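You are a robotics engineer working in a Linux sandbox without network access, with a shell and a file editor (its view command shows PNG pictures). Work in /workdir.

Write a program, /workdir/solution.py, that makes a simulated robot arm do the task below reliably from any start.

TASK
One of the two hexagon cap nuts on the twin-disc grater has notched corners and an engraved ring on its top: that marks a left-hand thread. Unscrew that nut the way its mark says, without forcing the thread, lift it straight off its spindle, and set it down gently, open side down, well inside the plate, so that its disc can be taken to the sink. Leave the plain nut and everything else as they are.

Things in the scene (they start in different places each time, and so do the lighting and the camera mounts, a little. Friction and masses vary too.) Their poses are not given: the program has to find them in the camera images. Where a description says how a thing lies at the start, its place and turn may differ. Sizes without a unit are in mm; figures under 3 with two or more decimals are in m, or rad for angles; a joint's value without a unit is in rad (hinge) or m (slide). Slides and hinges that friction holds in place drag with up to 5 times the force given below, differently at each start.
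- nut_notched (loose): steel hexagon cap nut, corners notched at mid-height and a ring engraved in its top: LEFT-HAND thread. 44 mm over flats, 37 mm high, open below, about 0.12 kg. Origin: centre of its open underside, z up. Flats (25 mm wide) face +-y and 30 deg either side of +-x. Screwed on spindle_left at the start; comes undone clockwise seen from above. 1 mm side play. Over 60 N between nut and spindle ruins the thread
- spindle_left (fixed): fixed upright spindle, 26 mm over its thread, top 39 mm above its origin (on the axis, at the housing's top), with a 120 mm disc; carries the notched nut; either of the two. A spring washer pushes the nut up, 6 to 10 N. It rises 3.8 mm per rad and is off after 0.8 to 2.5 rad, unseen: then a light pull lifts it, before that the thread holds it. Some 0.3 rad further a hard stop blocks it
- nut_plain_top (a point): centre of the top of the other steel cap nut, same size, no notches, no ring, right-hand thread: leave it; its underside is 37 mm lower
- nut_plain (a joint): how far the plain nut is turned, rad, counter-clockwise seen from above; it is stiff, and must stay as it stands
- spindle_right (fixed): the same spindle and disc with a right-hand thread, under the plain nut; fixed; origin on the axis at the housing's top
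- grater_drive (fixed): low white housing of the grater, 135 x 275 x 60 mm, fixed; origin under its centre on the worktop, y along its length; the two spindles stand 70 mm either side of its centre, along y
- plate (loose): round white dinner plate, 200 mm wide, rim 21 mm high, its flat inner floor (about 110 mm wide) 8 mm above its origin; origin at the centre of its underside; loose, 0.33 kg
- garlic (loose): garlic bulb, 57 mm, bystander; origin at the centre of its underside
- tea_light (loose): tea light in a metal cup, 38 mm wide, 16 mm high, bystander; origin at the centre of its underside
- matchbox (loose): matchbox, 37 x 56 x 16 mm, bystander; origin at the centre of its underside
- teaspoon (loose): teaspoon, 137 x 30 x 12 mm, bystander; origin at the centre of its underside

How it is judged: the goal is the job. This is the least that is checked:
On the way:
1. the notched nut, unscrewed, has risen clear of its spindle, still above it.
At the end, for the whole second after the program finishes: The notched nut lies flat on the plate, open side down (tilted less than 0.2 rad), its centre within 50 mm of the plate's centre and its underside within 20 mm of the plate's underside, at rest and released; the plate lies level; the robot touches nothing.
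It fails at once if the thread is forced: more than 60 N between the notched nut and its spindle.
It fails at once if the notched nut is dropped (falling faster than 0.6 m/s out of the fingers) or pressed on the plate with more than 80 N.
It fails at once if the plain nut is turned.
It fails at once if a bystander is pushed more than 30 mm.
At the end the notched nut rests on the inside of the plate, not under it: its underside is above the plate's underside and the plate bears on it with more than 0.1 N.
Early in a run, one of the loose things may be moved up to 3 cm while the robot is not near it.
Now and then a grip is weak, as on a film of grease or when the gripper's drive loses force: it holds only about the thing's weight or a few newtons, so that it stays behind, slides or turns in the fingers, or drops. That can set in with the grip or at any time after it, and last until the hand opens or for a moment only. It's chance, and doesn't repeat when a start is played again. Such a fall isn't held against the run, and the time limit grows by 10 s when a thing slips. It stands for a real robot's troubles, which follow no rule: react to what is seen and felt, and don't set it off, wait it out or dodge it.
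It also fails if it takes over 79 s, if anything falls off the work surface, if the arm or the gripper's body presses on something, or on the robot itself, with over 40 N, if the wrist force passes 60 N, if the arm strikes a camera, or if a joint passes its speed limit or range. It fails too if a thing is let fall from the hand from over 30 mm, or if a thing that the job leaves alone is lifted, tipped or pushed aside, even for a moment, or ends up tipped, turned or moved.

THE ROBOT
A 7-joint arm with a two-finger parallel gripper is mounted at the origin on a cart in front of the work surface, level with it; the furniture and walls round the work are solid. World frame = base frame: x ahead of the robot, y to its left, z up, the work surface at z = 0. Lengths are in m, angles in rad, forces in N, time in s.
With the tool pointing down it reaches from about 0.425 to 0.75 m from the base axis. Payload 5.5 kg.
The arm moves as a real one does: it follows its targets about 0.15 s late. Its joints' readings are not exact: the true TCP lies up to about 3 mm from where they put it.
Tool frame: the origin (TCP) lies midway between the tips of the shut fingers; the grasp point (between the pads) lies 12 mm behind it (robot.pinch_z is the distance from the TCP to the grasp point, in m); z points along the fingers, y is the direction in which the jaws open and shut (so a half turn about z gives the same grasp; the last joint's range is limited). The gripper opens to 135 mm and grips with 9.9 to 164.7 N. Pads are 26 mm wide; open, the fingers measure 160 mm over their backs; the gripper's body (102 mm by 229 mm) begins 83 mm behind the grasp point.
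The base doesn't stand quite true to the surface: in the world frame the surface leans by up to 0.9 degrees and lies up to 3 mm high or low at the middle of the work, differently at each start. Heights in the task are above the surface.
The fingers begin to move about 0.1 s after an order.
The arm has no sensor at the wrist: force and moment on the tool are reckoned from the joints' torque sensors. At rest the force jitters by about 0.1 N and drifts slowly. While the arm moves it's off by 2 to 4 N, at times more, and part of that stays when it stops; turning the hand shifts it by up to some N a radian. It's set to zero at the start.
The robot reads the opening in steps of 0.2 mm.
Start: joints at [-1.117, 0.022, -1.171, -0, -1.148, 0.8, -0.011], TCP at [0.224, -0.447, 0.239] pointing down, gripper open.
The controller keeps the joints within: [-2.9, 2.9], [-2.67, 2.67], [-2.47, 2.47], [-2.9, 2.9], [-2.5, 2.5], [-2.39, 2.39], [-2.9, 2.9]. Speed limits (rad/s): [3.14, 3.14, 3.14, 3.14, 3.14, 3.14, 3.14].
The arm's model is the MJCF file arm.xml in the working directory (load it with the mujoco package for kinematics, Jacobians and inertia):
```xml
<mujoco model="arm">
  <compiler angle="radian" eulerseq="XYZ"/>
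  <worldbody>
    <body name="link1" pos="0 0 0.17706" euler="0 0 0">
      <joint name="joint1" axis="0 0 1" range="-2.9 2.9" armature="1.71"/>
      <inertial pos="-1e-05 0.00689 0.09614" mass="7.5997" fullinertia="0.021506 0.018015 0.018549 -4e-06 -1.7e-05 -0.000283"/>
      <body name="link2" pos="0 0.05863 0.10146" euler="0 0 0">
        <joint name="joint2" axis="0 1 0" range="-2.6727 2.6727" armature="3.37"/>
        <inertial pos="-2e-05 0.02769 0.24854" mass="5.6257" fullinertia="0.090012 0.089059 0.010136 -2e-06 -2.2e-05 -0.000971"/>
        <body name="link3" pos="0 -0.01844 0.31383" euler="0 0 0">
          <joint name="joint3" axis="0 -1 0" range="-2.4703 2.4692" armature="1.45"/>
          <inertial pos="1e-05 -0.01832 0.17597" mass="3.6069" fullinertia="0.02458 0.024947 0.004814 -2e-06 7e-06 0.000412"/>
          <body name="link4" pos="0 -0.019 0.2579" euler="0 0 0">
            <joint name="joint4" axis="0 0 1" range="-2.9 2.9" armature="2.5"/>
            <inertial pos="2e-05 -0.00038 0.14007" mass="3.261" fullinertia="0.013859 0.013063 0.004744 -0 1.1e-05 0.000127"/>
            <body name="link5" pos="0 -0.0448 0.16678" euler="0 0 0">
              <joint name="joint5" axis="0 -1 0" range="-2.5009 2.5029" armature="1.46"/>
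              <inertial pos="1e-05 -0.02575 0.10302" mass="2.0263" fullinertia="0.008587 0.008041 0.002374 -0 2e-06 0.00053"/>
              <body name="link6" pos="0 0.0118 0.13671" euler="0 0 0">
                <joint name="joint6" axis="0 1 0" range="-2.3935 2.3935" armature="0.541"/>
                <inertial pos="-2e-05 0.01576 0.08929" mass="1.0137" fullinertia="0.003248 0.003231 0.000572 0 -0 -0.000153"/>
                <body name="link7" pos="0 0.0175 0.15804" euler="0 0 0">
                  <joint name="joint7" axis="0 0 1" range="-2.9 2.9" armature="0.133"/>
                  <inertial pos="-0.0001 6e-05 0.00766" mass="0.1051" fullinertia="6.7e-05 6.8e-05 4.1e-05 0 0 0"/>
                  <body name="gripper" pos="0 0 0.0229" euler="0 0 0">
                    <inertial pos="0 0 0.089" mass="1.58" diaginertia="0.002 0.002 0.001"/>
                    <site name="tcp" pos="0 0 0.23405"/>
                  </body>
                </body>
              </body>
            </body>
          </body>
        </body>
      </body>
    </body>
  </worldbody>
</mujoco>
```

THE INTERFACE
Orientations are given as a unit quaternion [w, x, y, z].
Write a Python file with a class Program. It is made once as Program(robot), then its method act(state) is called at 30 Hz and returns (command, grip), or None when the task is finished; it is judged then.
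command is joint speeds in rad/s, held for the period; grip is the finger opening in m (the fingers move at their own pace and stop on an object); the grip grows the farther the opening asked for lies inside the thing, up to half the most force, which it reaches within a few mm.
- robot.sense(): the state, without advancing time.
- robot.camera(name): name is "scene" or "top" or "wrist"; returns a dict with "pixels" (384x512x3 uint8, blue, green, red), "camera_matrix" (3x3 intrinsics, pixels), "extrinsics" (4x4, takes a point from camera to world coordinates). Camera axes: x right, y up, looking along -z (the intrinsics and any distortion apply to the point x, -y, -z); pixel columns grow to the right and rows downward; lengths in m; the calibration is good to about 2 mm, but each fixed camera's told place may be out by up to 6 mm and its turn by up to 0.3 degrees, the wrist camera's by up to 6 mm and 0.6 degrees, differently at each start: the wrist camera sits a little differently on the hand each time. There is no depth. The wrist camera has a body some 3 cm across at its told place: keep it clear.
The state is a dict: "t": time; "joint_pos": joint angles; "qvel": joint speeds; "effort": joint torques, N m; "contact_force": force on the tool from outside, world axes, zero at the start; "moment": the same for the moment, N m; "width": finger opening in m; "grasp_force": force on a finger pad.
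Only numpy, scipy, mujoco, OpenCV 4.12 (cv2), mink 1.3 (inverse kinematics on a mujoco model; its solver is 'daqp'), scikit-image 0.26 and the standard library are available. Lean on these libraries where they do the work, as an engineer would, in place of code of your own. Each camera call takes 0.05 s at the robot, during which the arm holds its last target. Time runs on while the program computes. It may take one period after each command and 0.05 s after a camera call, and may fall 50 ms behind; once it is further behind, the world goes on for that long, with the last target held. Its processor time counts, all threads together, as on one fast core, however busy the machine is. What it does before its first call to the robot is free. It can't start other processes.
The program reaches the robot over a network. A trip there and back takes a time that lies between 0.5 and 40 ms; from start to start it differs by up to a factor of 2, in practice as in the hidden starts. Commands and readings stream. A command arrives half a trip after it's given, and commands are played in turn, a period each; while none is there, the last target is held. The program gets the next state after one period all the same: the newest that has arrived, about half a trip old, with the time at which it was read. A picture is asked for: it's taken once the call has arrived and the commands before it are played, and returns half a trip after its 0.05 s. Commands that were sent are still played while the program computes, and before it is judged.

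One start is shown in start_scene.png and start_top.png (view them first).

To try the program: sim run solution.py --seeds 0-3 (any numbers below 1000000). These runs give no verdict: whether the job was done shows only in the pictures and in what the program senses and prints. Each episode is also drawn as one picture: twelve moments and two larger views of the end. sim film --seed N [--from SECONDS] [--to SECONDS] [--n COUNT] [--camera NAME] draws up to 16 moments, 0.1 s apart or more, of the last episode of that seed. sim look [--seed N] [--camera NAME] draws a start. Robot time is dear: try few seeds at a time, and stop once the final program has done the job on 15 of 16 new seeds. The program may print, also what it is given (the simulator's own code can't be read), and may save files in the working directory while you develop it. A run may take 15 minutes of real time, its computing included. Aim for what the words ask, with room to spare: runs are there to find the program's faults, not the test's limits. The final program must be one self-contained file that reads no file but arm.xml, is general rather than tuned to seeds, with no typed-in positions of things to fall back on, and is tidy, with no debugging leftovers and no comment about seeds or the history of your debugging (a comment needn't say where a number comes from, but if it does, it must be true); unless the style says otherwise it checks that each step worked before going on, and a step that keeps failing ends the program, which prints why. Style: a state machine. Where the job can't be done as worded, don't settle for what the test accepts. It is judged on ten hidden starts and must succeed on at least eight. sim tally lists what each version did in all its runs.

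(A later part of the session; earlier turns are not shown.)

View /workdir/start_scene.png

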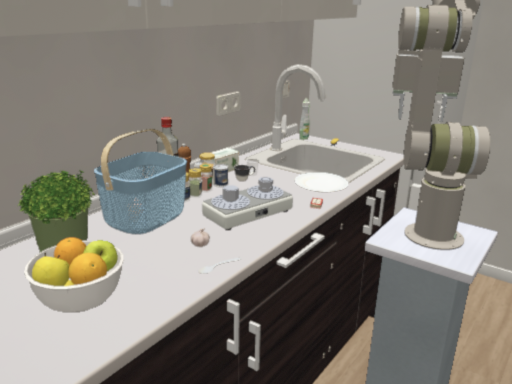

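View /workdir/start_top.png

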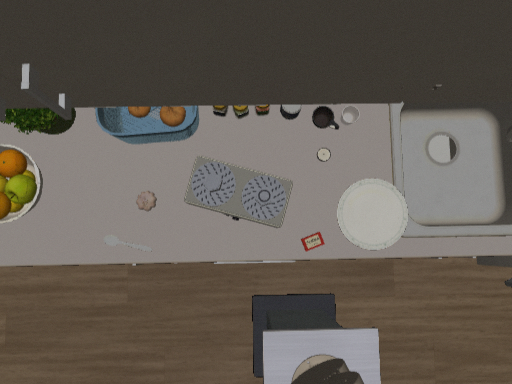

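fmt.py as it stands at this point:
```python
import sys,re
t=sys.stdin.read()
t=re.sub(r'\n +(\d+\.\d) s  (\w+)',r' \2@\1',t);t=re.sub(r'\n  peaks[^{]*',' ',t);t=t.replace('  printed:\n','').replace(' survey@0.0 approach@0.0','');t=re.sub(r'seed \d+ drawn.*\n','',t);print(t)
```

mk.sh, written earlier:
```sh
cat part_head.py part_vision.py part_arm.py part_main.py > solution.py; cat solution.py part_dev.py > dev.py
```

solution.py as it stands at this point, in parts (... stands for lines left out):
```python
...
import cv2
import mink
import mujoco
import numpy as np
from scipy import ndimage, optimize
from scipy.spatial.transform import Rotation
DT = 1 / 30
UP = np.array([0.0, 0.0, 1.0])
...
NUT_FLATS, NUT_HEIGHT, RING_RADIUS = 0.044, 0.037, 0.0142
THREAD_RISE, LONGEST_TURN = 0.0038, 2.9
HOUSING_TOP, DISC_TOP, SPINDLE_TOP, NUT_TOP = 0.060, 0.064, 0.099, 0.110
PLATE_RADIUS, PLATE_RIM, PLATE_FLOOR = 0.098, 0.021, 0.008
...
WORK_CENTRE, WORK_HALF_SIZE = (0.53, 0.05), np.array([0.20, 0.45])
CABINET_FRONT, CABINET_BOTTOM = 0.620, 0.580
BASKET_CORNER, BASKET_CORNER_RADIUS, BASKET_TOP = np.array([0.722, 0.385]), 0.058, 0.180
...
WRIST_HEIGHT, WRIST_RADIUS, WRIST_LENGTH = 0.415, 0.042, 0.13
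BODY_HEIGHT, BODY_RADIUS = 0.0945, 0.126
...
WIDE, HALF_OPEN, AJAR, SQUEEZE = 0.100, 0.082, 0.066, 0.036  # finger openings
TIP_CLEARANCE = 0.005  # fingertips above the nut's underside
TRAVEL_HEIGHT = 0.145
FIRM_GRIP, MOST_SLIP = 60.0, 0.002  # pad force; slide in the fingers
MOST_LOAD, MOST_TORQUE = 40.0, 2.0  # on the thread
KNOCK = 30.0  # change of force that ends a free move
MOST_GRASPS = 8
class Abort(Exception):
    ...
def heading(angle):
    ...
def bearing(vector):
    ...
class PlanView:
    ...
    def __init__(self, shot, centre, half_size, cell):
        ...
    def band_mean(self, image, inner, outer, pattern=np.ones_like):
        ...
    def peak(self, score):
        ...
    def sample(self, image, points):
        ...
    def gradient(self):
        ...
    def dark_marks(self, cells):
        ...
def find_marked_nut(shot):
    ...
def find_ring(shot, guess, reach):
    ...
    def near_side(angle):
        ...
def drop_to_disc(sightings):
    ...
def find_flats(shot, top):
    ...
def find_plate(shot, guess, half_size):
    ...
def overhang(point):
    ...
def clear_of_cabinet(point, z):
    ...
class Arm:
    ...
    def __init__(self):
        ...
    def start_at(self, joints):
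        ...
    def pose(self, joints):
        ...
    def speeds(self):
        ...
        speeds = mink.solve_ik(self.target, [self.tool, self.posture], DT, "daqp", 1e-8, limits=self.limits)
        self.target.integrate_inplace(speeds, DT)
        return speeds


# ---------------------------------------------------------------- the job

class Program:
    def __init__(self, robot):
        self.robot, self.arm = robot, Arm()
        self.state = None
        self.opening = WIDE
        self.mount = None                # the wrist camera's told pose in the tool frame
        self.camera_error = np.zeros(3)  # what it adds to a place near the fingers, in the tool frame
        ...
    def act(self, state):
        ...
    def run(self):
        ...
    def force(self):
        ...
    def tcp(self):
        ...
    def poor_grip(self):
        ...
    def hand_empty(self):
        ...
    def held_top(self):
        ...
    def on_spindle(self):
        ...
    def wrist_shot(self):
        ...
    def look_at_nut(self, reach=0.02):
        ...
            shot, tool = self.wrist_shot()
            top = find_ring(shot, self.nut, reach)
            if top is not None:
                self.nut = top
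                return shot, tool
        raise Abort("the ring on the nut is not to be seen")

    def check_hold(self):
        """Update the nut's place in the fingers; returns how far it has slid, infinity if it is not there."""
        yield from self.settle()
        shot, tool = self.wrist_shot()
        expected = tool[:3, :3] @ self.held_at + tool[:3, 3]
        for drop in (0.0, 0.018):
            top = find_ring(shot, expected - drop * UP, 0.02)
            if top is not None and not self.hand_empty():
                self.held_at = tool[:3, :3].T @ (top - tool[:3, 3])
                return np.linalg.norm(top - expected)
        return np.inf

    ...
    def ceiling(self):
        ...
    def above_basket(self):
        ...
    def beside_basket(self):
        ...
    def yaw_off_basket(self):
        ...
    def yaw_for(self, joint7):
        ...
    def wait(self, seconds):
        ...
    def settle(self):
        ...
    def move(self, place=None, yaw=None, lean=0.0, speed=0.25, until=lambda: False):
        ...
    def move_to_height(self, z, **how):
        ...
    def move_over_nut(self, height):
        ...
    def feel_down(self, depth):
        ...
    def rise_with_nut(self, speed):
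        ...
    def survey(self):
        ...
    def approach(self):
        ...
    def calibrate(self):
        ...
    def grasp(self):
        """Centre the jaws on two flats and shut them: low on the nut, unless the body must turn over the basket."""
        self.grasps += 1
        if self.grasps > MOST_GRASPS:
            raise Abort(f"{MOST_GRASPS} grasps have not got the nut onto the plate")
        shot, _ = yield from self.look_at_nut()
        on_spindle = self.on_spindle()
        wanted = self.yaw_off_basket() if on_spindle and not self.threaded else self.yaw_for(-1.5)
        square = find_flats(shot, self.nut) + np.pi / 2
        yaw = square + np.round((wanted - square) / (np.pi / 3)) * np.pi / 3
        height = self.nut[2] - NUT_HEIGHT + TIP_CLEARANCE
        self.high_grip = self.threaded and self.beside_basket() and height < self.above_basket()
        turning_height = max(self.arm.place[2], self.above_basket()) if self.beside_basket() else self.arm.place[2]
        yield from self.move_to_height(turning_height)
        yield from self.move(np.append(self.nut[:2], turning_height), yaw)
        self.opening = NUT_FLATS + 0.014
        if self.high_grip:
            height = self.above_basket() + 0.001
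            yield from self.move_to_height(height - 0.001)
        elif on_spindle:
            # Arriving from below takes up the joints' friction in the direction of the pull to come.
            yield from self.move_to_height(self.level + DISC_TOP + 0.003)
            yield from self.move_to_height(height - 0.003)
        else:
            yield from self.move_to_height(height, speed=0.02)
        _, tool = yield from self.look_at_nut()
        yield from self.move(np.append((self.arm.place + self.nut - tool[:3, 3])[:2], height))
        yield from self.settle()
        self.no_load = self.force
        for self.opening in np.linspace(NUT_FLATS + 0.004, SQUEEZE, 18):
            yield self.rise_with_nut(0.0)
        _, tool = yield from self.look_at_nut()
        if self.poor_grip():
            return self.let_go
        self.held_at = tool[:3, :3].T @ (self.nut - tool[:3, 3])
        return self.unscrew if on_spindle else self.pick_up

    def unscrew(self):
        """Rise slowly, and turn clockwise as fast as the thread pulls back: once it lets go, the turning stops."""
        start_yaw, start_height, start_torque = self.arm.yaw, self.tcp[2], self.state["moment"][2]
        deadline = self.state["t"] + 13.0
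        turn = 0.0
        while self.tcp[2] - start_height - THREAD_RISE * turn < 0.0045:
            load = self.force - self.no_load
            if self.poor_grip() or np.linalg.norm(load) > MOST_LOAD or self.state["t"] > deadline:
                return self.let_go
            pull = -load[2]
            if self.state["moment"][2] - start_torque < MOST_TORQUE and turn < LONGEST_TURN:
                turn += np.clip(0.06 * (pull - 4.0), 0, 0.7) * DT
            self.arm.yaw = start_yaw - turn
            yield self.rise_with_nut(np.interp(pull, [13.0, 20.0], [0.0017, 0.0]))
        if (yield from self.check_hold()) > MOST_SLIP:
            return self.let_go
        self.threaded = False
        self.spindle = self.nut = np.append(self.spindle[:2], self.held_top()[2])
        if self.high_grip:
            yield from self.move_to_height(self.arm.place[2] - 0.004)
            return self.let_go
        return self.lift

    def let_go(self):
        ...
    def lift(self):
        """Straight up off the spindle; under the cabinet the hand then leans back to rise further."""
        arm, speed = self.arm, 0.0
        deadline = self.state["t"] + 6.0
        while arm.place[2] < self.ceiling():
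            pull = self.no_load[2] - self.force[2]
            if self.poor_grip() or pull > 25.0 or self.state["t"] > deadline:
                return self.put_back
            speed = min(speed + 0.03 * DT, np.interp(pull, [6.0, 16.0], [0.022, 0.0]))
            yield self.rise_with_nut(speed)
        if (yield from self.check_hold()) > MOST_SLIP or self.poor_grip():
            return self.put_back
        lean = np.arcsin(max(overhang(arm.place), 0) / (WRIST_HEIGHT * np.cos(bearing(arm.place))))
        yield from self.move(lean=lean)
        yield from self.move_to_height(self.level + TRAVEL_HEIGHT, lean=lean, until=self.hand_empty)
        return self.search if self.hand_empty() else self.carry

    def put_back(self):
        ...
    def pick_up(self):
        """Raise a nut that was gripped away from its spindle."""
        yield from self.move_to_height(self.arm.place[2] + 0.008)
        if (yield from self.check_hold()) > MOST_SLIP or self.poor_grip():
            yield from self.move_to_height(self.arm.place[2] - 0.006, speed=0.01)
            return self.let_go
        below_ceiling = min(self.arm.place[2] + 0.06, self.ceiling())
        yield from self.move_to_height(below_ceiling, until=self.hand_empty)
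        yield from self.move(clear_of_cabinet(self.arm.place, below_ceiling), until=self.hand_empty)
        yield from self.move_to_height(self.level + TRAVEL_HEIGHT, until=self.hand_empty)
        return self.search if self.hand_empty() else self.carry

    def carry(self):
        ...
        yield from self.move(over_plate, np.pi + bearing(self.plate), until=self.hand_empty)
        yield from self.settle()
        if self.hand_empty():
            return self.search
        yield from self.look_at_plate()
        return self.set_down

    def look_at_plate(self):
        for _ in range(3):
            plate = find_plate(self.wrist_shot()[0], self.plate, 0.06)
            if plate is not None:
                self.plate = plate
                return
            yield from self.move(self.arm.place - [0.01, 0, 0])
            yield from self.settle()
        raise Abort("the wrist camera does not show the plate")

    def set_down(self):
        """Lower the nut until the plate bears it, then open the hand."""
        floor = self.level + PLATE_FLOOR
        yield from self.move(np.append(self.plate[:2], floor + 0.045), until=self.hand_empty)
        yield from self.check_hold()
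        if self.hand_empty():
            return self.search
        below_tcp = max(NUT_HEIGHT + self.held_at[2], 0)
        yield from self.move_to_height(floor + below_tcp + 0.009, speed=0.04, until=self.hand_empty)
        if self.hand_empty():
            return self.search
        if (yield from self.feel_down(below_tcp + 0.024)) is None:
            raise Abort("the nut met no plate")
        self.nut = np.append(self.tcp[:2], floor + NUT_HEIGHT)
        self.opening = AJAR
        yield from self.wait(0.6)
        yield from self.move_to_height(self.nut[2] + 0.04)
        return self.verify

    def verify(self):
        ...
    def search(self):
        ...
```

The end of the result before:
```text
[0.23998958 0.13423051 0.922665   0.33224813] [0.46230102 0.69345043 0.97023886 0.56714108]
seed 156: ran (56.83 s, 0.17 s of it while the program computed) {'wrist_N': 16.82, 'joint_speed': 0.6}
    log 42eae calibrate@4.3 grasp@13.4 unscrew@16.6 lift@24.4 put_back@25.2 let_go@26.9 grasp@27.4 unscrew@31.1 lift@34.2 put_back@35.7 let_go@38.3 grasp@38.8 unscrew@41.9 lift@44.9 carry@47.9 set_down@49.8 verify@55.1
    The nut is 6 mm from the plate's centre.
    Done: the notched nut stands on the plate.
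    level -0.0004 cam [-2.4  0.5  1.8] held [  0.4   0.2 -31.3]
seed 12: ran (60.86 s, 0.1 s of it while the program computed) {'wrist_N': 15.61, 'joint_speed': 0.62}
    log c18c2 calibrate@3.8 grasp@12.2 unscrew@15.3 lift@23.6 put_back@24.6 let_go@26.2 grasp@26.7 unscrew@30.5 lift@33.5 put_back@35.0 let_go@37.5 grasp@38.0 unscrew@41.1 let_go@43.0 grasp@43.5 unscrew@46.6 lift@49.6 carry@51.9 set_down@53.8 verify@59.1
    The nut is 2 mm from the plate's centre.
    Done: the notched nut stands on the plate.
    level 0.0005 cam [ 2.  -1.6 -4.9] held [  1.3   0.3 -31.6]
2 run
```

```bash
cd /workdir; python - <<'E'
s=open('part_main.py').read()
s=s.replace('''        if self.poor_grip():
            return self.let_go
''','''        if self.poor_grip():
            return because("The grip is poor.", self.let_go)
''')
s=s.replace('''            if self.poor_grip() or np.linalg.norm(load) > MOST_LOAD or self.state["t"] > deadline:
                return self.let_go
''','''            if self.poor_grip():
                return because("The grip has weakened.", self.let_go)
            if np.linalg.norm(load) > MOST_LOAD or self.state["t"] > deadline:
                return because("The nut does not give.", self.let_go)
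''')
s=s.replace('''> MOST_SLIP:
            return self.let_go''','''> MOST_SLIP:
            return because("The nut has stayed behind.", self.let_go)''')
s=s.replace('''- 0.004)
            return self.let_go''','''- 0.004)
            return because("Off its thread; under the cabinet the lift needs a lower grip.", self.let_go)''')
s=s.replace('''deadline:
                return self.put_back''','''deadline:
                return because("The grip has weakened, or the nut sticks.", self.put_back)''')
s=s.replace('''            return self.put_back''','''            return because("The nut slides in the fingers.", self.put_back)''')
s=s.replace('''speed=0.01)
            return self.let_go''','''speed=0.01)
            return because("The nut slides in the fingers.", self.let_go)''')
s=s.replace('''class Program:''','''def because(reason, state):
    """A transition off the usual course, with its reason printed."""
    print(reason)
    return state


class Program:''')
a=s.index("    def look_at_plate");b=s.index("    def set_down")
blk=s[a:b];s=s[:a]+s[b:]
blk=blk.replace("(self):\n",'(self):\n        """Update the plate\'s place from the wrist camera."""\n',1)
s=s.replace("    def check_hold",blk+"    def check_hold")
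open('part_main.py','w').write(s)
E
sed -i 's/^HOUSING_TOP, DISC_TOP, SPINDLE_TOP, NUT_TOP = .*/DISC_TOP, NUT_TOP = 0.064, 0.110  # above the worktop; the nut'"'"'s varies by some mm/' part_head.py; sh mk.sh; cat solution.py; awk 'length>120' solution.py; grep -c "HOUSING_TOP\|SPINDLE_TOP" solution.py
```

```bash
cd /workdir; sim run solution.py --seeds 5000-5015 | tee final.txt | python fmt.py
```

```text
"""Unscrew the marked (left-hand) cap nut of the grater and set it down on the plate.

A state machine: each state is a generator that yields joint speeds and returns the next state.

    survey -> approach -> calibrate -> grasp -> unscrew -> lift -> carry -> set_down -> verify
    the grip fails on the spindle: (put_back ->) let_go -> grasp
    the nut is lost on the way:    search -> grasp -> pick_up -> carry

Lengths in m, angles in rad, forces in N. Yaw is the bearing of the tool's x axis, the wrist camera's side.
"""
import cv2
import mink
import mujoco
import numpy as np
from scipy import ndimage, optimize
from scipy.spatial.transform import Rotation

DT = 1 / 30
UP = np.array([0.0, 0.0, 1.0])

# Sizes of the things.
NUT_FLATS, NUT_HEIGHT, RING_RADIUS = 0.044, 0.037, 0.0142
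THREAD_RISE, LONGEST_TURN = 0.0038, 2.9
DISC_TOP, NUT_TOP = 0.064, 0.110  # above the worktop; the nut's varies by some mm
PLATE_RADIUS, PLATE_RIM, PLATE_FLOOR = 0.098, 0.021, 0.008

# The kitchen: the stretch of worktop that is searched, and the fixtures the arm has to keep off.
WORK_CENTRE, WORK_HALF_SIZE = (0.53, 0.05), np.array([0.20, 0.45])
CABINET_FRONT, CABINET_BOTTOM = 0.620, 0.580
BASKET_CORNER, BASKET_CORNER_RADIUS, BASKET_TOP = np.array([0.722, 0.385]), 0.058, 0.180

# The arm: joint 6's housing lies across the arm's plane, above the TCP and out to the right.
WRIST_HEIGHT, WRIST_RADIUS, WRIST_LENGTH = 0.415, 0.042, 0.13
BODY_HEIGHT, BODY_RADIUS = 0.0945, 0.126

# Handling.
WIDE, HALF_OPEN, AJAR, SQUEEZE = 0.100, 0.082, 0.066, 0.036  # finger openings
TIP_CLEARANCE = 0.005  # fingertips above the nut's underside
TRAVEL_HEIGHT = 0.145
FIRM_GRIP, MOST_SLIP = 60.0, 0.002  # pad force; slide in the fingers
MOST_LOAD, MOST_TORQUE = 40.0, 2.0  # on the thread
KNOCK = 30.0  # change of force that ends a free move
MOST_GRASPS = 8


class Abort(Exception):
    """The job cannot go on; the message says why."""


# ---------------------------------------------------------------- vision

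def heading(angle):
    return np.stack([np.cos(angle), np.sin(angle), np.zeros_like(angle)], axis=-1)


def bearing(vector):
    return np.arctan2(vector[1], vector[0])


class PlanView:
    """A picture redrawn as a map of the level plane through `centre`; columns along x, rows along y."""

    def __init__(self, shot, centre, half_size, cell):
        self.cell, self.z = cell, centre[2]
        self.eye = shot["extrinsics"][:3, 3]
        self.corner = np.asarray(centre[:2]) - half_size
        size = tuple(int(n) + 1 for n in 2 * np.broadcast_to(half_size, 2) / cell)
        project = shot["camera_matrix"] @ np.diag([1, -1, -1]) @ np.linalg.inv(shot["extrinsics"])[:3]
        plane = np.array([[cell, 0, self.corner[0]], [0, cell, self.corner[1]], [0, 0, self.z], [0, 0, 1]])
        grey = cv2.cvtColor(shot["pixels"].astype(np.float32), cv2.COLOR_BGR2GRAY)
        self.image = cv2.warpPerspective(np.log(grey + 5), project @ plane, size, borderMode=cv2.BORDER_REPLICATE,
                                         flags=cv2.INTER_LINEAR | cv2.WARP_INVERSE_MAP)

    def band_mean(self, image, inner, outer, pattern=np.ones_like):
        """Mean of a map over an annulus round each cell, weighted by a function of the bearing."""
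        n = int(outer / self.cell) + 1
        y, x = np.mgrid[-n:n + 1, -n:n + 1] * self.cell
        inside = (np.hypot(x, y) >= inner) & (np.hypot(x, y) <= outer)
        return cv2.filter2D(image, -1, inside * pattern(np.arctan2(y, x)) / inside.sum())

    def peak(self, score):
        """Place and value of a score map's maximum."""
        _, value, _, cell = cv2.minMaxLoc(score)
        return np.append(self.corner + np.array(cell) * self.cell, self.z), value

    def sample(self, image, points):
        """Values of a map where the camera sees the given 3D points."""
        rays = points - self.eye
        xy = self.eye[:2] + rays[..., :2] * ((self.z - self.eye[2]) / rays[..., 2:])
        cells = (xy - self.corner) / self.cell
        return ndimage.map_coordinates(image, [cells[..., 1], cells[..., 0]], order=1, mode="nearest")

    def gradient(self):
        return [ndimage.gaussian_filter(self.image, 1.0, order=order) for order in ((0, 1), (1, 0))]

    def dark_marks(self, cells):
        """Depth of the dark marks narrower than so many cells."""
        return cv2.morphologyEx(self.image, cv2.MORPH_BLACKHAT, np.ones((cells, cells)))


def find_marked_nut(shot):
    """Top centre of the nut that has a dark ring on it and a slotted disc round it, or None."""
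    view = PlanView(shot, (*WORK_CENTRE, NUT_TOP), WORK_HALF_SIZE, 0.002)
    dark = view.dark_marks(5)
    ring = view.band_mean(dark, RING_RADIUS - 0.002, RING_RADIUS + 0.002) - view.band_mean(dark, 0, 0.010)
    slotted = np.min([view.band_mean(np.minimum(dark, 0.2), 0.030, 0.052, lambda a: 4 * (a // (np.pi / 2) == quarter))
                      for quarter in range(-2, 2)], axis=0)
    place, contrast = view.peak(ring * np.clip(slotted / 0.05, 0, 1) ** 2)
    return place if contrast > 0.15 else None


def find_ring(shot, guess, reach):
    """Centre of the engraved ring within `reach` of `guess`, its height from its apparent size, or None.

    The gripper's body may hide the part of the ring that is farthest from the camera.
    """
    view = PlanView(shot, guess, reach + 0.022, 0.0005 if reach < 0.03 else 0.001)
    towards = bearing(view.eye - guess)

    def near_side(angle):
        return 1.5 * (np.cos(angle - towards) > -0.5)

    groove, within, without = (view.band_mean(view.image, inner, outer, near_side) for inner, outer in
                               ((RING_RADIUS - 0.001, RING_RADIUS + 0.001), (0.004, 0.011), (0.018, 0.020)))
    centre, contrast = view.peak(np.minimum(within, without) - groove - 0.5 * np.abs(within - without))
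    if contrast < 0.1:
        return None
    spokes = heading(np.linspace(0, 2 * np.pi, 60, endpoint=False))
    radius = RING_RADIUS
    for window in (0.006, 0.0045, 0.0036, 0.0036):
        radii = radius + np.linspace(-window, window, 25)
        profile = view.sample(view.image, centre + spokes[:, None] * radii[:, None])
        depth = np.minimum(profile[:, :5].max(1), profile[:, -5:].max(1)) - profile.min(1)
        seen = depth > max(0.1, 0.7 * np.percentile(depth, 75))
        if seen.mean() < 0.5:
            return None
        weight = np.maximum((profile.min(1) + 0.6 * depth)[:, None] - profile, 0)[seen]
        points = (centre + spokes[seen] * (weight @ radii / weight.sum(1))[:, None])[:, :2]
        fit = optimize.least_squares(lambda c: np.hypot(*(points - c[:2]).T) - c[2], [*centre[:2], radius],
                                     loss="soft_l1", f_scale=0.0002)
        centre[:2], radius = fit.x[:2], fit.x[2]
    if np.percentile(np.abs(fit.fun), 90) > 0.001 or abs(radius / RING_RADIUS - 1) > 0.15:
        return None
    return view.eye + (centre - view.eye) * RING_RADIUS / radius


def drop_to_disc(sightings):
    """How far the disc lies below the nut's top: the depth at which its slots coincide in the (picture, top) pairs."""
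    drops = np.arange(NUT_HEIGHT, NUT_HEIGHT + 0.020, 0.0005)
    spots = np.concatenate([r * heading(np.arange(0, 2 * np.pi, 0.04)) for r in np.arange(0.030, 0.056, 0.002)])
    slots = []
    for shot, top in sightings:
        view = PlanView(shot, top, 0.09, 0.001)
        slots.append(view.sample(np.minimum(view.dark_marks(7), 0.3), top + spots - drops[:, None, None] * UP))
    pairs = np.triu_indices(len(slots), 1)
    match = [np.corrcoef(at_drop)[pairs].mean() for at_drop in np.swapaxes(slots, 0, 1)]
    return drops[np.argmax(match)] if max(match) > 0.25 else None


def find_flats(shot, top):
    """Bearing of one of the nut's flats: the turn at which level edges run straight across the flats in view."""
    view = PlanView(shot, top, 0.05, 0.0005)
    gx, gy = view.gradient()
    towards = bearing(view.eye - top)
    bearings = towards + np.radians(np.arange(-90, 90, 1.5))
    normal = heading(bearings)[:, None, None]
    along = np.cross(UP, normal) * np.linspace(-0.010, 0.010, 11)[:, None]
    below = np.linspace(0, NUT_HEIGHT + 0.003, 28)[:, None, None] * UP
    points = top + normal * NUT_FLATS / 2 + along - below
    across = view.sample(gx, points) * normal[..., 0] + view.sample(gy, points) * normal[..., 1]
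    energy = ((across.mean(2) ** 2).sum(1) * np.cos(bearings - towards)).reshape(3, -1).sum(0)
    weight = np.maximum(energy - 0.75 * energy.max(), 0)
    return np.angle(weight @ np.exp(6j * bearings[:len(weight)])) / 6


def find_plate(shot, guess, half_size):
    """Centre of the plate near `guess`: a circle of its size, bright side inwards. None if there is none."""
    view = PlanView(shot, (*guess[:2], PLATE_RIM), np.asarray(half_size) + PLATE_RADIUS, 0.002)
    gx, gy = view.gradient()
    strength = np.sqrt(gx * gx + gy * gy + 0.01 ** 2)
    rims = [(r - 0.0015, r + 0.0015) for r in PLATE_RADIUS + np.array([-0.003, 0, 0.003])]
    score = np.max([-view.band_mean(gx / strength, *rim, np.cos) - view.band_mean(gy / strength, *rim, np.sin)
                    for rim in rims], axis=0)
    edge = int(PLATE_RADIUS / view.cell)
    score[:edge] = score[-edge:] = score[:, :edge] = score[:, -edge:] = 0
    place, share = view.peak(score)
    return place if share > 0.3 else None


# ---------------------------------------------------------------- arm

def overhang(point):
    """How far the wrist reaches in under the wall cabinet, margin included, with the tool upright at `point`."""
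    return point[0] + WRIST_LENGTH * max(np.sin(bearing(point)), 0) + WRIST_RADIUS + 0.018 - CABINET_FRONT


def clear_of_cabinet(point, z):
    """The place at height z, at `point` or short of it, where the upright tool may rise freely."""
    point = np.array([point[0], point[1], z])
    for _ in range(3):
        point[0] -= max(overhang(point), 0)
    return point


class Arm:
    """Turns a set-point into joint speeds: TCP place, yaw, lean towards the base and the bend of joint 6."""

    def __init__(self):
        model = mujoco.MjModel.from_xml_path("arm.xml")
        self.target, self.reading = mink.Configuration(model), mink.Configuration(model)
        self.tool = mink.FrameTask("tcp", "site", position_cost=1.0, orientation_cost=0.5)
        self.posture = mink.PostureTask(model, cost=np.array([0, 0, 0, 0, 0, 0.1, 0]))
        self.limits = [mink.ConfigurationLimit(model),
                       mink.VelocityLimit(model, {f"joint{i}": 2.4 for i in range(1, 8)})]

    def start_at(self, joints):
        self.target.update(joints)
        pose = self.pose(joints)
        self.place, self.lean, self.bend = pose[:3, 3].copy(), 0.0, joints[5]
        self.yaw = bearing(pose[:3, 0]) % (2 * np.pi)

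    def pose(self, joints):
        self.reading.update(joints)
        return self.reading.get_transform_frame_to_world("tcp", "site").as_matrix()

    def speeds(self):
        turn = (Rotation.from_rotvec(self.lean * np.cross(heading(bearing(self.place)), UP))
                * Rotation.from_euler("xz", [np.pi, self.yaw]))
        self.tool.set_target(mink.SE3.from_rotation_and_translation(mink.SO3.from_matrix(turn.as_matrix()), self.place))
        self.posture.set_target(np.full(7, self.bend))
        speeds = mink.solve_ik(self.target, [self.tool, self.posture], DT, "daqp", 1e-8, limits=self.limits)
        self.target.integrate_inplace(speeds, DT)
        return speeds


# ---------------------------------------------------------------- the job

def because(reason, state):
    """A transition off the usual course, with its reason printed."""
    print(reason)
    return state


class Program:
    def __init__(self, robot):
        self.robot, self.arm = robot, Arm()
        self.state = None
        self.opening = WIDE
        self.mount = None                # the wrist camera's told pose in the tool frame
        self.camera_error = np.zeros(3)  # what it adds to a place near the fingers, in the tool frame
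        self.level = 0.0                 # height of the worktop, as the arm reckons it
        self.nut = None                  # top centre of the nut where it last stood
        self.spindle = None              # the same, when it last stood on its spindle
        self.plate = None
        self.held_at = None              # top centre of the gripped nut, in the tool frame
        self.no_load = None              # force reading just before the grip
        self.threaded, self.high_grip = True, False
        self.grasps = 0
        self.machine = self.run()

    def act(self, state):
        self.state = state
        speeds = next(self.machine, None)
        return None if speeds is None else (speeds, self.opening)

    def run(self):
        self.arm.start_at(self.state["joint_pos"])
        step = self.survey
        try:
            while step:
                print(f"{self.state['t']:5.1f} s  {step.__name__}")
                step = yield from step()
            print("Done: the notched nut stands on the plate.")
        except Abort as reason:
            print(f"Stopped in {step.__name__}: {reason}.")

    # ---- sensing

    @property
    def force(self):
        return np.array(self.state["contact_force"])

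    @property
    def tcp(self):
        return self.arm.pose(self.state["joint_pos"])[:3, 3]

    def poor_grip(self):
        """True unless the jaws are shut firmly on two flats."""
        return abs(self.state["width"] - NUT_FLATS) > 0.002 or self.state["grasp_force"] < FIRM_GRIP

    def hand_empty(self):
        return self.state["width"] < SQUEEZE + 0.002

    def held_top(self):
        """Where the top centre of the gripped nut is now."""
        return (self.arm.pose(self.state["joint_pos"]) @ np.append(self.held_at, 1))[:3]

    def on_spindle(self):
        return np.linalg.norm((self.nut - self.spindle)[:2]) < 0.006

    def wrist_shot(self):
        """A wrist picture with the mount's error taken out, and the tool's pose at that moment."""
        shot = dict(self.robot.camera("wrist"))
        shot["extrinsics"] = np.array(shot["extrinsics"])
        tool = shot["extrinsics"] @ np.linalg.inv(self.mount)
        shot["extrinsics"][:3, 3] -= tool[:3, :3] @ self.camera_error
        return shot, tool

    def look_at_nut(self, reach=0.02):
        """Update the standing nut's place from the wrist camera; returns the picture and the tool's pose."""
        for _ in range(3):
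            yield from self.settle()
            shot, tool = self.wrist_shot()
            top = find_ring(shot, self.nut, reach)
            if top is not None:
                self.nut = top
                return shot, tool
        raise Abort("the ring on the nut is not to be seen")

    def look_at_plate(self):
        """Update the plate's place from the wrist camera."""
        for _ in range(3):
            plate = find_plate(self.wrist_shot()[0], self.plate, 0.06)
            if plate is not None:
                self.plate = plate
                return
            yield from self.move(self.arm.place - [0.01, 0, 0])
< truncated lines 328-340 >
...turn np.linalg.norm(top - expected)
        return np.inf

    # ---- clearances

    def ceiling(self):
        """Greatest TCP height with the wrist under the cabinet."""
        return self.level + CABINET_BOTTOM - WRIST_HEIGHT - WRIST_RADIUS - 0.010

    def above_basket(self):
        """Least TCP height at which the gripper's body turns clear over the basket."""
        return self.level + BASKET_TOP + 0.004 - BODY_HEIGHT

    def beside_basket(self):
        return np.linalg.norm(BASKET_CORNER - self.nut[:2]) < BASKET_CORNER_RADIUS + BODY_RADIUS + 0.008

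    def yaw_off_basket(self):
        """The yaw that turns the gripper body's broad side to the basket."""
        return np.pi + bearing(BASKET_CORNER - self.nut[:2])

    def yaw_for(self, joint7):
        """The yaw that goes with this angle of the last joint, with the tool over the nut."""
        return np.pi + bearing(self.nut) - joint7

    # ---- motions

    def wait(self, seconds):
        for _ in range(round(seconds / DT)):
            yield self.arm.speeds()

    def settle(self):
        yield from self.wait(0.2)
        for _ in range(20):
            if np.abs(self.state["qvel"]).max() < 0.015:
                break
            yield self.arm.speeds()

    def move(self, place=None, yaw=None, lean=0.0, speed=0.25, until=lambda: False):
        """Smooth straight move of the set-point, cut short by `until`.

        Near the cabinet joint 6 bends further, which keeps the forearm's end down behind the wrist.
        """
        arm = self.arm
        place = arm.place if place is None else place
        bend = np.interp(overhang(place), [-0.15, 0.0], [0.8, 1.7])
        start = np.array([*arm.place, arm.yaw, arm.lean, arm.bend])
        change = np.array([*place, arm.yaw if yaw is None else yaw, lean, bend]) - start
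        distance = np.linalg.norm(change[:3])
        seconds = max(0.2, distance / speed, 2.5 * np.sqrt(distance), *(np.abs(change[3:]) / [1.1, 0.25, 0.6]))
        at_rest = self.force
        for u in np.linspace(0, 1, int(seconds / DT) + 2)[1:]:
            if np.linalg.norm(self.force - at_rest) > KNOCK:
                raise Abort("the hand ran into something")
            if until():
                return
            now = start + change * u ** 3 * (10 - 15 * u + 6 * u * u)
            arm.place, (arm.yaw, arm.lean, arm.bend) = now[:3], now[3:]
            yield arm.speeds()

    def move_to_height(self, z, **how):
        yield from self.move(np.append(self.arm.place[:2], z), **how)

    def move_over_nut(self, height):
        """Bring the open hand to this height on the nut's axis; under the cabinet, by going in level."""
        yield from self.move(clear_of_cabinet(self.nut, TRAVEL_HEIGHT), np.pi, speed=0.3)
        yield from self.move_to_height(height)
        yield from self.move(np.append(self.nut[:2], height))

    def feel_down(self, depth):
        """Creep down until something bears on the tool; returns the TCP's height then, or None."""
        yield from self.settle()
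        free = self.force[2]
        for _ in range(round(depth / (0.005 * DT))):
            if self.force[2] - free > 5.0:
                height = self.tcp[2]
                yield from self.move_to_height(self.arm.place[2] + 0.0008)
                return height
            self.arm.place = self.arm.place - 0.005 * DT * UP
            yield self.arm.speeds()
        return None

    def rise_with_nut(self, speed):
        """One period of rising at `speed`, giving way to any side force beyond the sensing's own error."""
        side = (self.force - self.no_load) * [1, 1, 0]
        size = max(np.linalg.norm(side), 1.0)
        self.arm.place = self.arm.place + (speed * UP + side / size * np.clip(1e-4 * (size - 12.0), 0, 0.003)) * DT
        return self.arm.speeds()

    # ---- states

    def survey(self):
        """Find the marked nut and the plate from above."""
        for _ in range(3):
            shot = self.robot.camera("top")
            self.nut, self.plate = find_marked_nut(shot), find_plate(shot, WORK_CENTRE, WORK_HALF_SIZE)
            if self.nut is not None and self.plate is not None:
                told = self.robot.camera("wrist")["extrinsics"]
                self.mount = np.linalg.inv(self.arm.pose(self.robot.sense()["joint_pos"])) @ told
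                return self.approach
            yield from self.wait(0.3)
        raise Abort(f"the top camera does not show the {'marked nut' if self.nut is None else 'plate'}")

    def approach(self):
        """Go to the nut, and make sure from close by that it is the one with the ring."""
        yield from self.move_over_nut(NUT_TOP - 0.004)
        yield from self.look_at_nut(0.028)
        return self.calibrate

    def calibrate(self):
        """Feel the disc's height, and view the nut from three sides to part its place from the camera's error."""
        self.opening = HALF_OPEN
        yield from self.move(np.append(self.nut[:2], self.arm.place[2]), self.yaw_off_basket())
        yield from self.move_to_height(DISC_TOP + 0.011)
        disc = yield from self.feel_down(0.024)
        if disc is None:
            raise Abort("the fingertips found no disc under the nut")
        self.level = disc - DISC_TOP
        yield from self.move_to_height(self.above_basket())
        sightings, rows = [], []
        for joint7 in (0.3, -0.8, -1.9):
            yield from self.move(yaw=self.yaw_for(joint7))
            shot, tool = yield from self.look_at_nut()
            sightings.append((shot, self.nut))
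            rows.append(np.hstack([np.eye(3)[:, :2], tool[:3, :3]]))
        drop = drop_to_disc(sightings)
        if drop is None:
            raise Abort("the disc's slots are not to be seen")
        rows, seen = np.vstack(rows), np.concatenate([top - (disc + drop) * UP for _, top in sightings])
        answer = np.linalg.lstsq(rows, seen, rcond=None)[0]
        if np.abs(rows @ answer - seen).max() > 0.003:
            raise Abort("the views of the nut do not agree")
        self.nut = self.spindle = np.append(answer[:2], disc + drop)
        self.camera_error = answer[2:]
        return self.grasp

    def grasp(self):
        """Centre the jaws on two flats and shut them: low on the nut, unless the body must turn over the basket."""
        self.grasps += 1
        if self.grasps > MOST_GRASPS:
            raise Abort(f"{MOST_GRASPS} grasps have not got the nut onto the plate")
        shot, _ = yield from self.look_at_nut()
        on_spindle = self.on_spindle()
        wanted = self.yaw_off_basket() if on_spindle and not self.threaded else self.yaw_for(-1.5)
        square = find_flats(shot, self.nut) + np.pi / 2
        yaw = square + np.round((wanted - square) / (np.pi / 3)) * np.pi / 3
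        height = self.nut[2] - NUT_HEIGHT + TIP_CLEARANCE
        self.high_grip = self.threaded and self.beside_basket() and height < self.above_basket()
        turning_height = max(self.arm.place[2], self.above_basket()) if self.beside_basket() else self.arm.place[2]
        yield from self.move_to_height(turning_height)
        yield from self.move(np.append(self.nut[:2], turning_height), yaw)
        self.opening = NUT_FLATS + 0.014
        if self.high_grip:
            height = self.above_basket() + 0.001
            yield from self.move_to_height(height - 0.001)
        elif on_spindle:
            # Arriving from below takes up the joints' friction in the direction of the pull to come.
            yield from self.move_to_height(self.level + DISC_TOP + 0.003)
            yield from self.move_to_height(height - 0.003)
        else:
            yield from self.move_to_height(height, speed=0.02)
        _, tool = yield from self.look_at_nut()
        yield from self.move(np.append((self.arm.place + self.nut - tool[:3, 3])[:2], height))
        yield from self.settle()
        self.no_load = self.force
        for self.opening in np.linspace(NUT_FLATS + 0.004, SQUEEZE, 18):
            yield self.rise_with_nut(0.0)
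        _, tool = yield from self.look_at_nut()
        if self.poor_grip():
            return because("The grip is poor.", self.let_go)
        self.held_at = tool[:3, :3].T @ (self.nut - tool[:3, 3])
        return self.unscrew if on_spindle else self.pick_up

    def unscrew(self):
        """Rise slowly, and turn clockwise as fast as the thread pulls back: once it lets go, the turning stops."""
        start_yaw, start_height, start_torque = self.arm.yaw, self.tcp[2], self.state["moment"][2]
        deadline = self.state["t"] + 13.0
        turn = 0.0
        while self.tcp[2] - start_height - THREAD_RISE * turn < 0.0045:
            load = self.force - self.no_load
            if self.poor_grip():
                return because("The grip has weakened.", self.let_go)
            if np.linalg.norm(load) > MOST_LOAD or self.state["t"] > deadline:
                return because("The nut does not give.", self.let_go)
            pull = -load[2]
            if self.state["moment"][2] - start_torque < MOST_TORQUE and turn < LONGEST_TURN:
                turn += np.clip(0.06 * (pull - 4.0), 0, 0.7) * DT
            self.arm.yaw = start_yaw - turn
            yield self.rise_with_nut(np.interp(pull, [13.0, 20.0], [0.0017, 0.0]))
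        if (yield from self.check_hold()) > MOST_SLIP:
            return because("The nut has stayed behind.", self.let_go)
        self.threaded = False
        self.spindle = self.nut = np.append(self.spindle[:2], self.held_top()[2])
        if self.high_grip:
            yield from self.move_to_height(self.arm.place[2] - 0.004)
            return because("Off its thread; under the cabinet the lift needs a lower grip.", self.let_go)
        return self.lift

    def let_go(self):
        """Open the hand round the nut, to grip it afresh."""
        self.opening = AJAR
        yield from self.wait(0.5)
        return self.grasp

    def lift(self):
        """Straight up off the spindle; under the cabinet the hand then leans back to rise further."""
        arm, speed = self.arm, 0.0
        deadline = self.state["t"] + 6.0
        while arm.place[2] < self.ceiling():
            pull = self.no_load[2] - self.force[2]
            if self.poor_grip() or pull > 25.0 or self.state["t"] > deadline:
                return because("The grip has weakened, or the nut sticks.", self.put_back)
            speed = min(speed + 0.03 * DT, np.interp(pull, [6.0, 16.0], [0.022, 0.0]))
            yield self.rise_with_nut(speed)
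        if (yield from self.check_hold()) > MOST_SLIP or self.poor_grip():
            return because("The nut slides in the fingers.", self.put_back)
        lean = np.arcsin(max(overhang(arm.place), 0) / (WRIST_HEIGHT * np.cos(bearing(arm.place))))
        yield from self.move(lean=lean)
        yield from self.move_to_height(self.level + TRAVEL_HEIGHT, lean=lean, until=self.hand_empty)
        return self.search if self.hand_empty() else self.carry

    def put_back(self):
        """Lower a nut that slides or sticks back down its spindle."""
        if (yield from self.check_hold()) < np.inf:
            to_seat = self.spindle - 0.003 * UP - self.held_top()
            yield from self.move(self.arm.place + to_seat * [1, 1, 0])
            yield from self.move(self.arm.place + min(to_seat[2], 0) * UP, speed=0.012,
                                 until=lambda: self.force[2] - self.no_load[2] > 6.0)
        return self.let_go

    def pick_up(self):
        """Raise a nut that was gripped away from its spindle."""
        yield from self.move_to_height(self.arm.place[2] + 0.008)
        if (yield from self.check_hold()) > MOST_SLIP or self.poor_grip():
            yield from self.move_to_height(self.arm.place[2] - 0.006, speed=0.01)
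            return because("The nut slides in the fingers.", self.let_go)
        below_ceiling = min(self.arm.place[2] + 0.06, self.ceiling())
        yield from self.move_to_height(below_ceiling, until=self.hand_empty)
        yield from self.move(clear_of_cabinet(self.arm.place, below_ceiling), until=self.hand_empty)
        yield from self.move_to_height(self.level + TRAVEL_HEIGHT, until=self.hand_empty)
        return self.search if self.hand_empty() else self.carry

    def carry(self):
        """Take the nut over the plate, and see where the plate is now."""
        over_plate = clear_of_cabinet(self.plate, self.arm.place[2])
        yield from self.move(over_plate, np.pi + bearing(self.plate), until=self.hand_empty)
        yield from self.settle()
        if self.hand_empty():
            return self.search
        yield from self.look_at_plate()
        return self.set_down

    def set_down(self):
        """Lower the nut until the plate bears it, then open the hand."""
        floor = self.level + PLATE_FLOOR
        yield from self.move(np.append(self.plate[:2], floor + 0.045), until=self.hand_empty)
        yield from self.check_hold()
        if self.hand_empty():
            return self.search
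        below_tcp = max(NUT_HEIGHT + self.held_at[2], 0)
        yield from self.move_to_height(floor + below_tcp + 0.009, speed=0.04, until=self.hand_empty)
        if self.hand_empty():
            return self.search
        if (yield from self.feel_down(below_tcp + 0.024)) is None:
            raise Abort("the nut met no plate")
        self.nut = np.append(self.tcp[:2], floor + NUT_HEIGHT)
        self.opening = AJAR
        yield from self.wait(0.6)
        yield from self.move_to_height(self.nut[2] + 0.04)
        return self.verify

    def verify(self):
        """With the hand drawn back, see that the nut stands ring up on the plate's flat floor."""
        yield from self.look_at_nut()
        yield from self.look_at_plate()
        off_centre = np.linalg.norm((self.nut - self.plate)[:2])
        off_floor = self.nut[2] - NUT_HEIGHT - PLATE_FLOOR - self.level
        print(f"The nut is {1000 * off_centre:.0f} mm from the plate's centre.")
        return None if off_centre < 0.025 and abs(off_floor) < 0.015 else self.grasp

    def search(self):
        """Find a nut that fell: on the worktop, the plate, the grater or back on its spindle."""
        self.opening = WIDE
        fell_at = self.tcp
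        for aside in (0.0, 0.07, -0.07):
            yield from self.move(clear_of_cabinet(fell_at + [0.03, aside, 0], self.level + TRAVEL_HEIGHT), np.pi)
            yield from self.settle()
            shot, _ = self.wrist_shot()
            for top in self.level + np.array([NUT_HEIGHT + PLATE_FLOOR / 2, NUT_TOP]):
                nut = find_ring(shot, np.append(fell_at[:2], top), 0.15)
                if nut is not None and abs(nut[2] - top) < 0.02:
                    self.nut = nut
                    yield from self.move_over_nut(min(nut[2] + 0.025, self.ceiling()))
                    return self.verify if np.linalg.norm((nut - self.plate)[:2]) < 0.06 else self.grasp
        raise Abort("the nut fell and is not to be seen standing ring up")
0
```

```text
seed 5000: ran (34.58 s, 0.55 s of it while the program computed) {'wrist_N': 16.69, 'joint_speed': 0.6}
  printed: calibrate@4.2 grasp@12.8 unscrew@16.0 lift@22.6 carry@25.1 set_down@27.0 verify@32.9
    The nut is 3 mm from the plate's centre.
    Done: the notched nut stands on the plate.
seed 5001: ran (34.67 s, 0.61 s of it while the program computed) {'wrist_N': 15.04, 'joint_speed': 0.62}
  printed: calibrate@4.2 grasp@12.5 unscrew@15.7 lift@21.9 carry@24.4 set_down@26.3 verify@32.9
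    The nut is 2 mm from the plate's centre.
    Done: the notched nut stands on the plate.
seed 5002: ran (45.65 s, 0.28 s of it while the program computed) {'wrist_N': 36.82, 'joint_speed': 0.62}
  printed: calibrate@4.8 grasp@12.2 unscrew@15.1
    Off its thread; under the cabinet the lift needs a lower grip. let_go@25.5 grasp@26.0 unscrew@29.2 lift@32.3 carry@35.2 set_down@37.2 verify@43.9
    The nut is 2 mm from the plate's centre.
    Done: the notched nut stands on the plate.
seed 5003: ran (35.89 s, 0.53 s of it while the program computed) {'wrist_N': 25.45, 'joint_speed': 0.62}
  printed: calibrate@4.1 grasp@13.5 unscrew@16.6 lift@24.0 carry@26.6 set_down@28.4 verify@34.2
    The nut is 5 mm from the plate's centre.
    Done: the notched nut stands on the plate.
seed 5004: ran (34.12 s, 0.13 s of it while the program computed) {'wrist_N': 17.17, 'joint_speed': 0.6}
  printed: calibrate@3.7 grasp@12.5 unscrew@15.8 lift@22.3 carry@24.9 set_down@26.5 verify@32.4
    The nut is 6 mm from the plate's centre.
    Done: the notched nut stands on the plate.
seed 5005: ran (33.15 s, 0.21 s of it while the program computed) {'wrist_N': 15.08, 'joint_speed': 0.61}
  printed: calibrate@4.1 grasp@13.4 unscrew@16.6 lift@21.1 carry@24.1 set_down@25.9 verify@31.4
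    The nut is 4 mm from the plate's centre.
    Done: the notched nut stands on the plate.
seed 5006: ran (34.65 s, 0.25 s of it while the program computed) {'wrist_N': 15.68, 'joint_speed': 0.62}
  printed: calibrate@3.9 grasp@13.6 unscrew@16.7 lift@22.2 carry@25.0 set_down@26.6 verify@33.0
    The nut is 4 mm from the plate's centre.
    Done: the notched nut stands on the plate.
seed 5007: ran (34.33 s, 0.15 s of it while the program computed) {'wrist_N': 13.96, 'joint_speed': 0.6}
  printed: calibrate@4.4 grasp@13.7 unscrew@16.8 lift@22.4 carry@25.8 set_down@27.6 verify@32.6
    The nut is 3 mm from the plate's centre.
    Done: the notched nut stands on the plate.
seed 5008: ran (35.16 s, 0.21 s of it while the program computed) {'wrist_N': 18.0, 'joint_speed': 0.62}
  printed: calibrate@4.0 grasp@13.4 unscrew@16.6 lift@23.0 carry@25.8 set_down@27.3 verify@33.4
    The nut is 9 mm from the plate's centre.
    Done: the notched nut stands on the plate.
seed 5009: ran (32.4 s, 0.13 s of it while the program computed) {'wrist_N': 16.81, 'joint_speed': 0.61}
  printed: calibrate@3.1 grasp@12.6 unscrew@15.9 lift@20.8 carry@23.4 set_down@25.0 verify@30.7
    The nut is 4 mm from the plate's centre.
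    Done: the notched nut stands on the plate.
seed 5010: ran (32.3 s, 0.2 s of it while the program computed) {'wrist_N': 18.21, 'joint_speed': 0.63}
  printed: calibrate@3.5 grasp@12.3 unscrew@15.5 lift@20.7 carry@23.3 set_down@24.8 verify@30.5
    The nut is 0 mm from the plate's centre.
    Done: the notched nut stands on the plate.
seed 5011: ran (34.44 s, 0.24 s of it while the program computed) {'wrist_N': 19.16, 'joint_speed': 0.62}
  printed: calibrate@3.7 grasp@13.3 unscrew@16.4 lift@23.0 carry@25.6 set_down@27.2 verify@32.7
    The nut is 4 mm from the plate's centre.
    Done: the notched nut stands on the plate.
seed 5012: ran (33.87 s, 0.46 s of it while the program computed) {'wrist_N': 15.24, 'joint_speed': 0.62}
  printed: calibrate@3.8 grasp@13.0 unscrew@16.2 lift@21.6 carry@24.2 set_down@25.9 verify@32.1
    The nut is 4 mm from the plate's centre.
    Done: the notched nut stands on the plate.
seed 5013: ran (38.41 s, 0.06 s of it while the program computed) {'wrist_N': 14.72, 'joint_speed': 0.6}
  printed: calibrate@4.0 grasp@12.3
    The grip is poor. let_go@15.4 grasp@15.9 unscrew@18.8 lift@25.6 carry@28.4 set_down@30.3 verify@36.7
    The nut is 5 mm from the plate's centre.
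    Done: the notched nut stands on the plate.
seed 5014: ran (40.35 s, 0.3 s of it while the program computed) {'wrist_N': 15.02, 'joint_speed': 0.62}
  printed: calibrate@4.7 grasp@12.7 unscrew@15.6
    Off its thread; under the cabinet the lift needs a lower grip. let_go@21.1 grasp@21.6 unscrew@24.8 lift@27.8 carry@30.6 set_down@32.9 verify@38.7
    The nut is 2 mm from the plate's centre.
    Done: the notched nut stands on the plate.
seed 5015: ran (37.79 s, 0.38 s of it while the program computed) {'wrist_N': 17.94, 'joint_speed': 0.62}
  printed: calibrate@3.9 grasp@12.5
    The grip is poor. let_go@15.7 grasp@16.3 unscrew@19.1 lift@25.7 carry@28.3 set_down@30.1 verify@36.1
    The nut is 8 mm from the plate's centre.
    Done: the notched nut stands on the plate.
16 run
```

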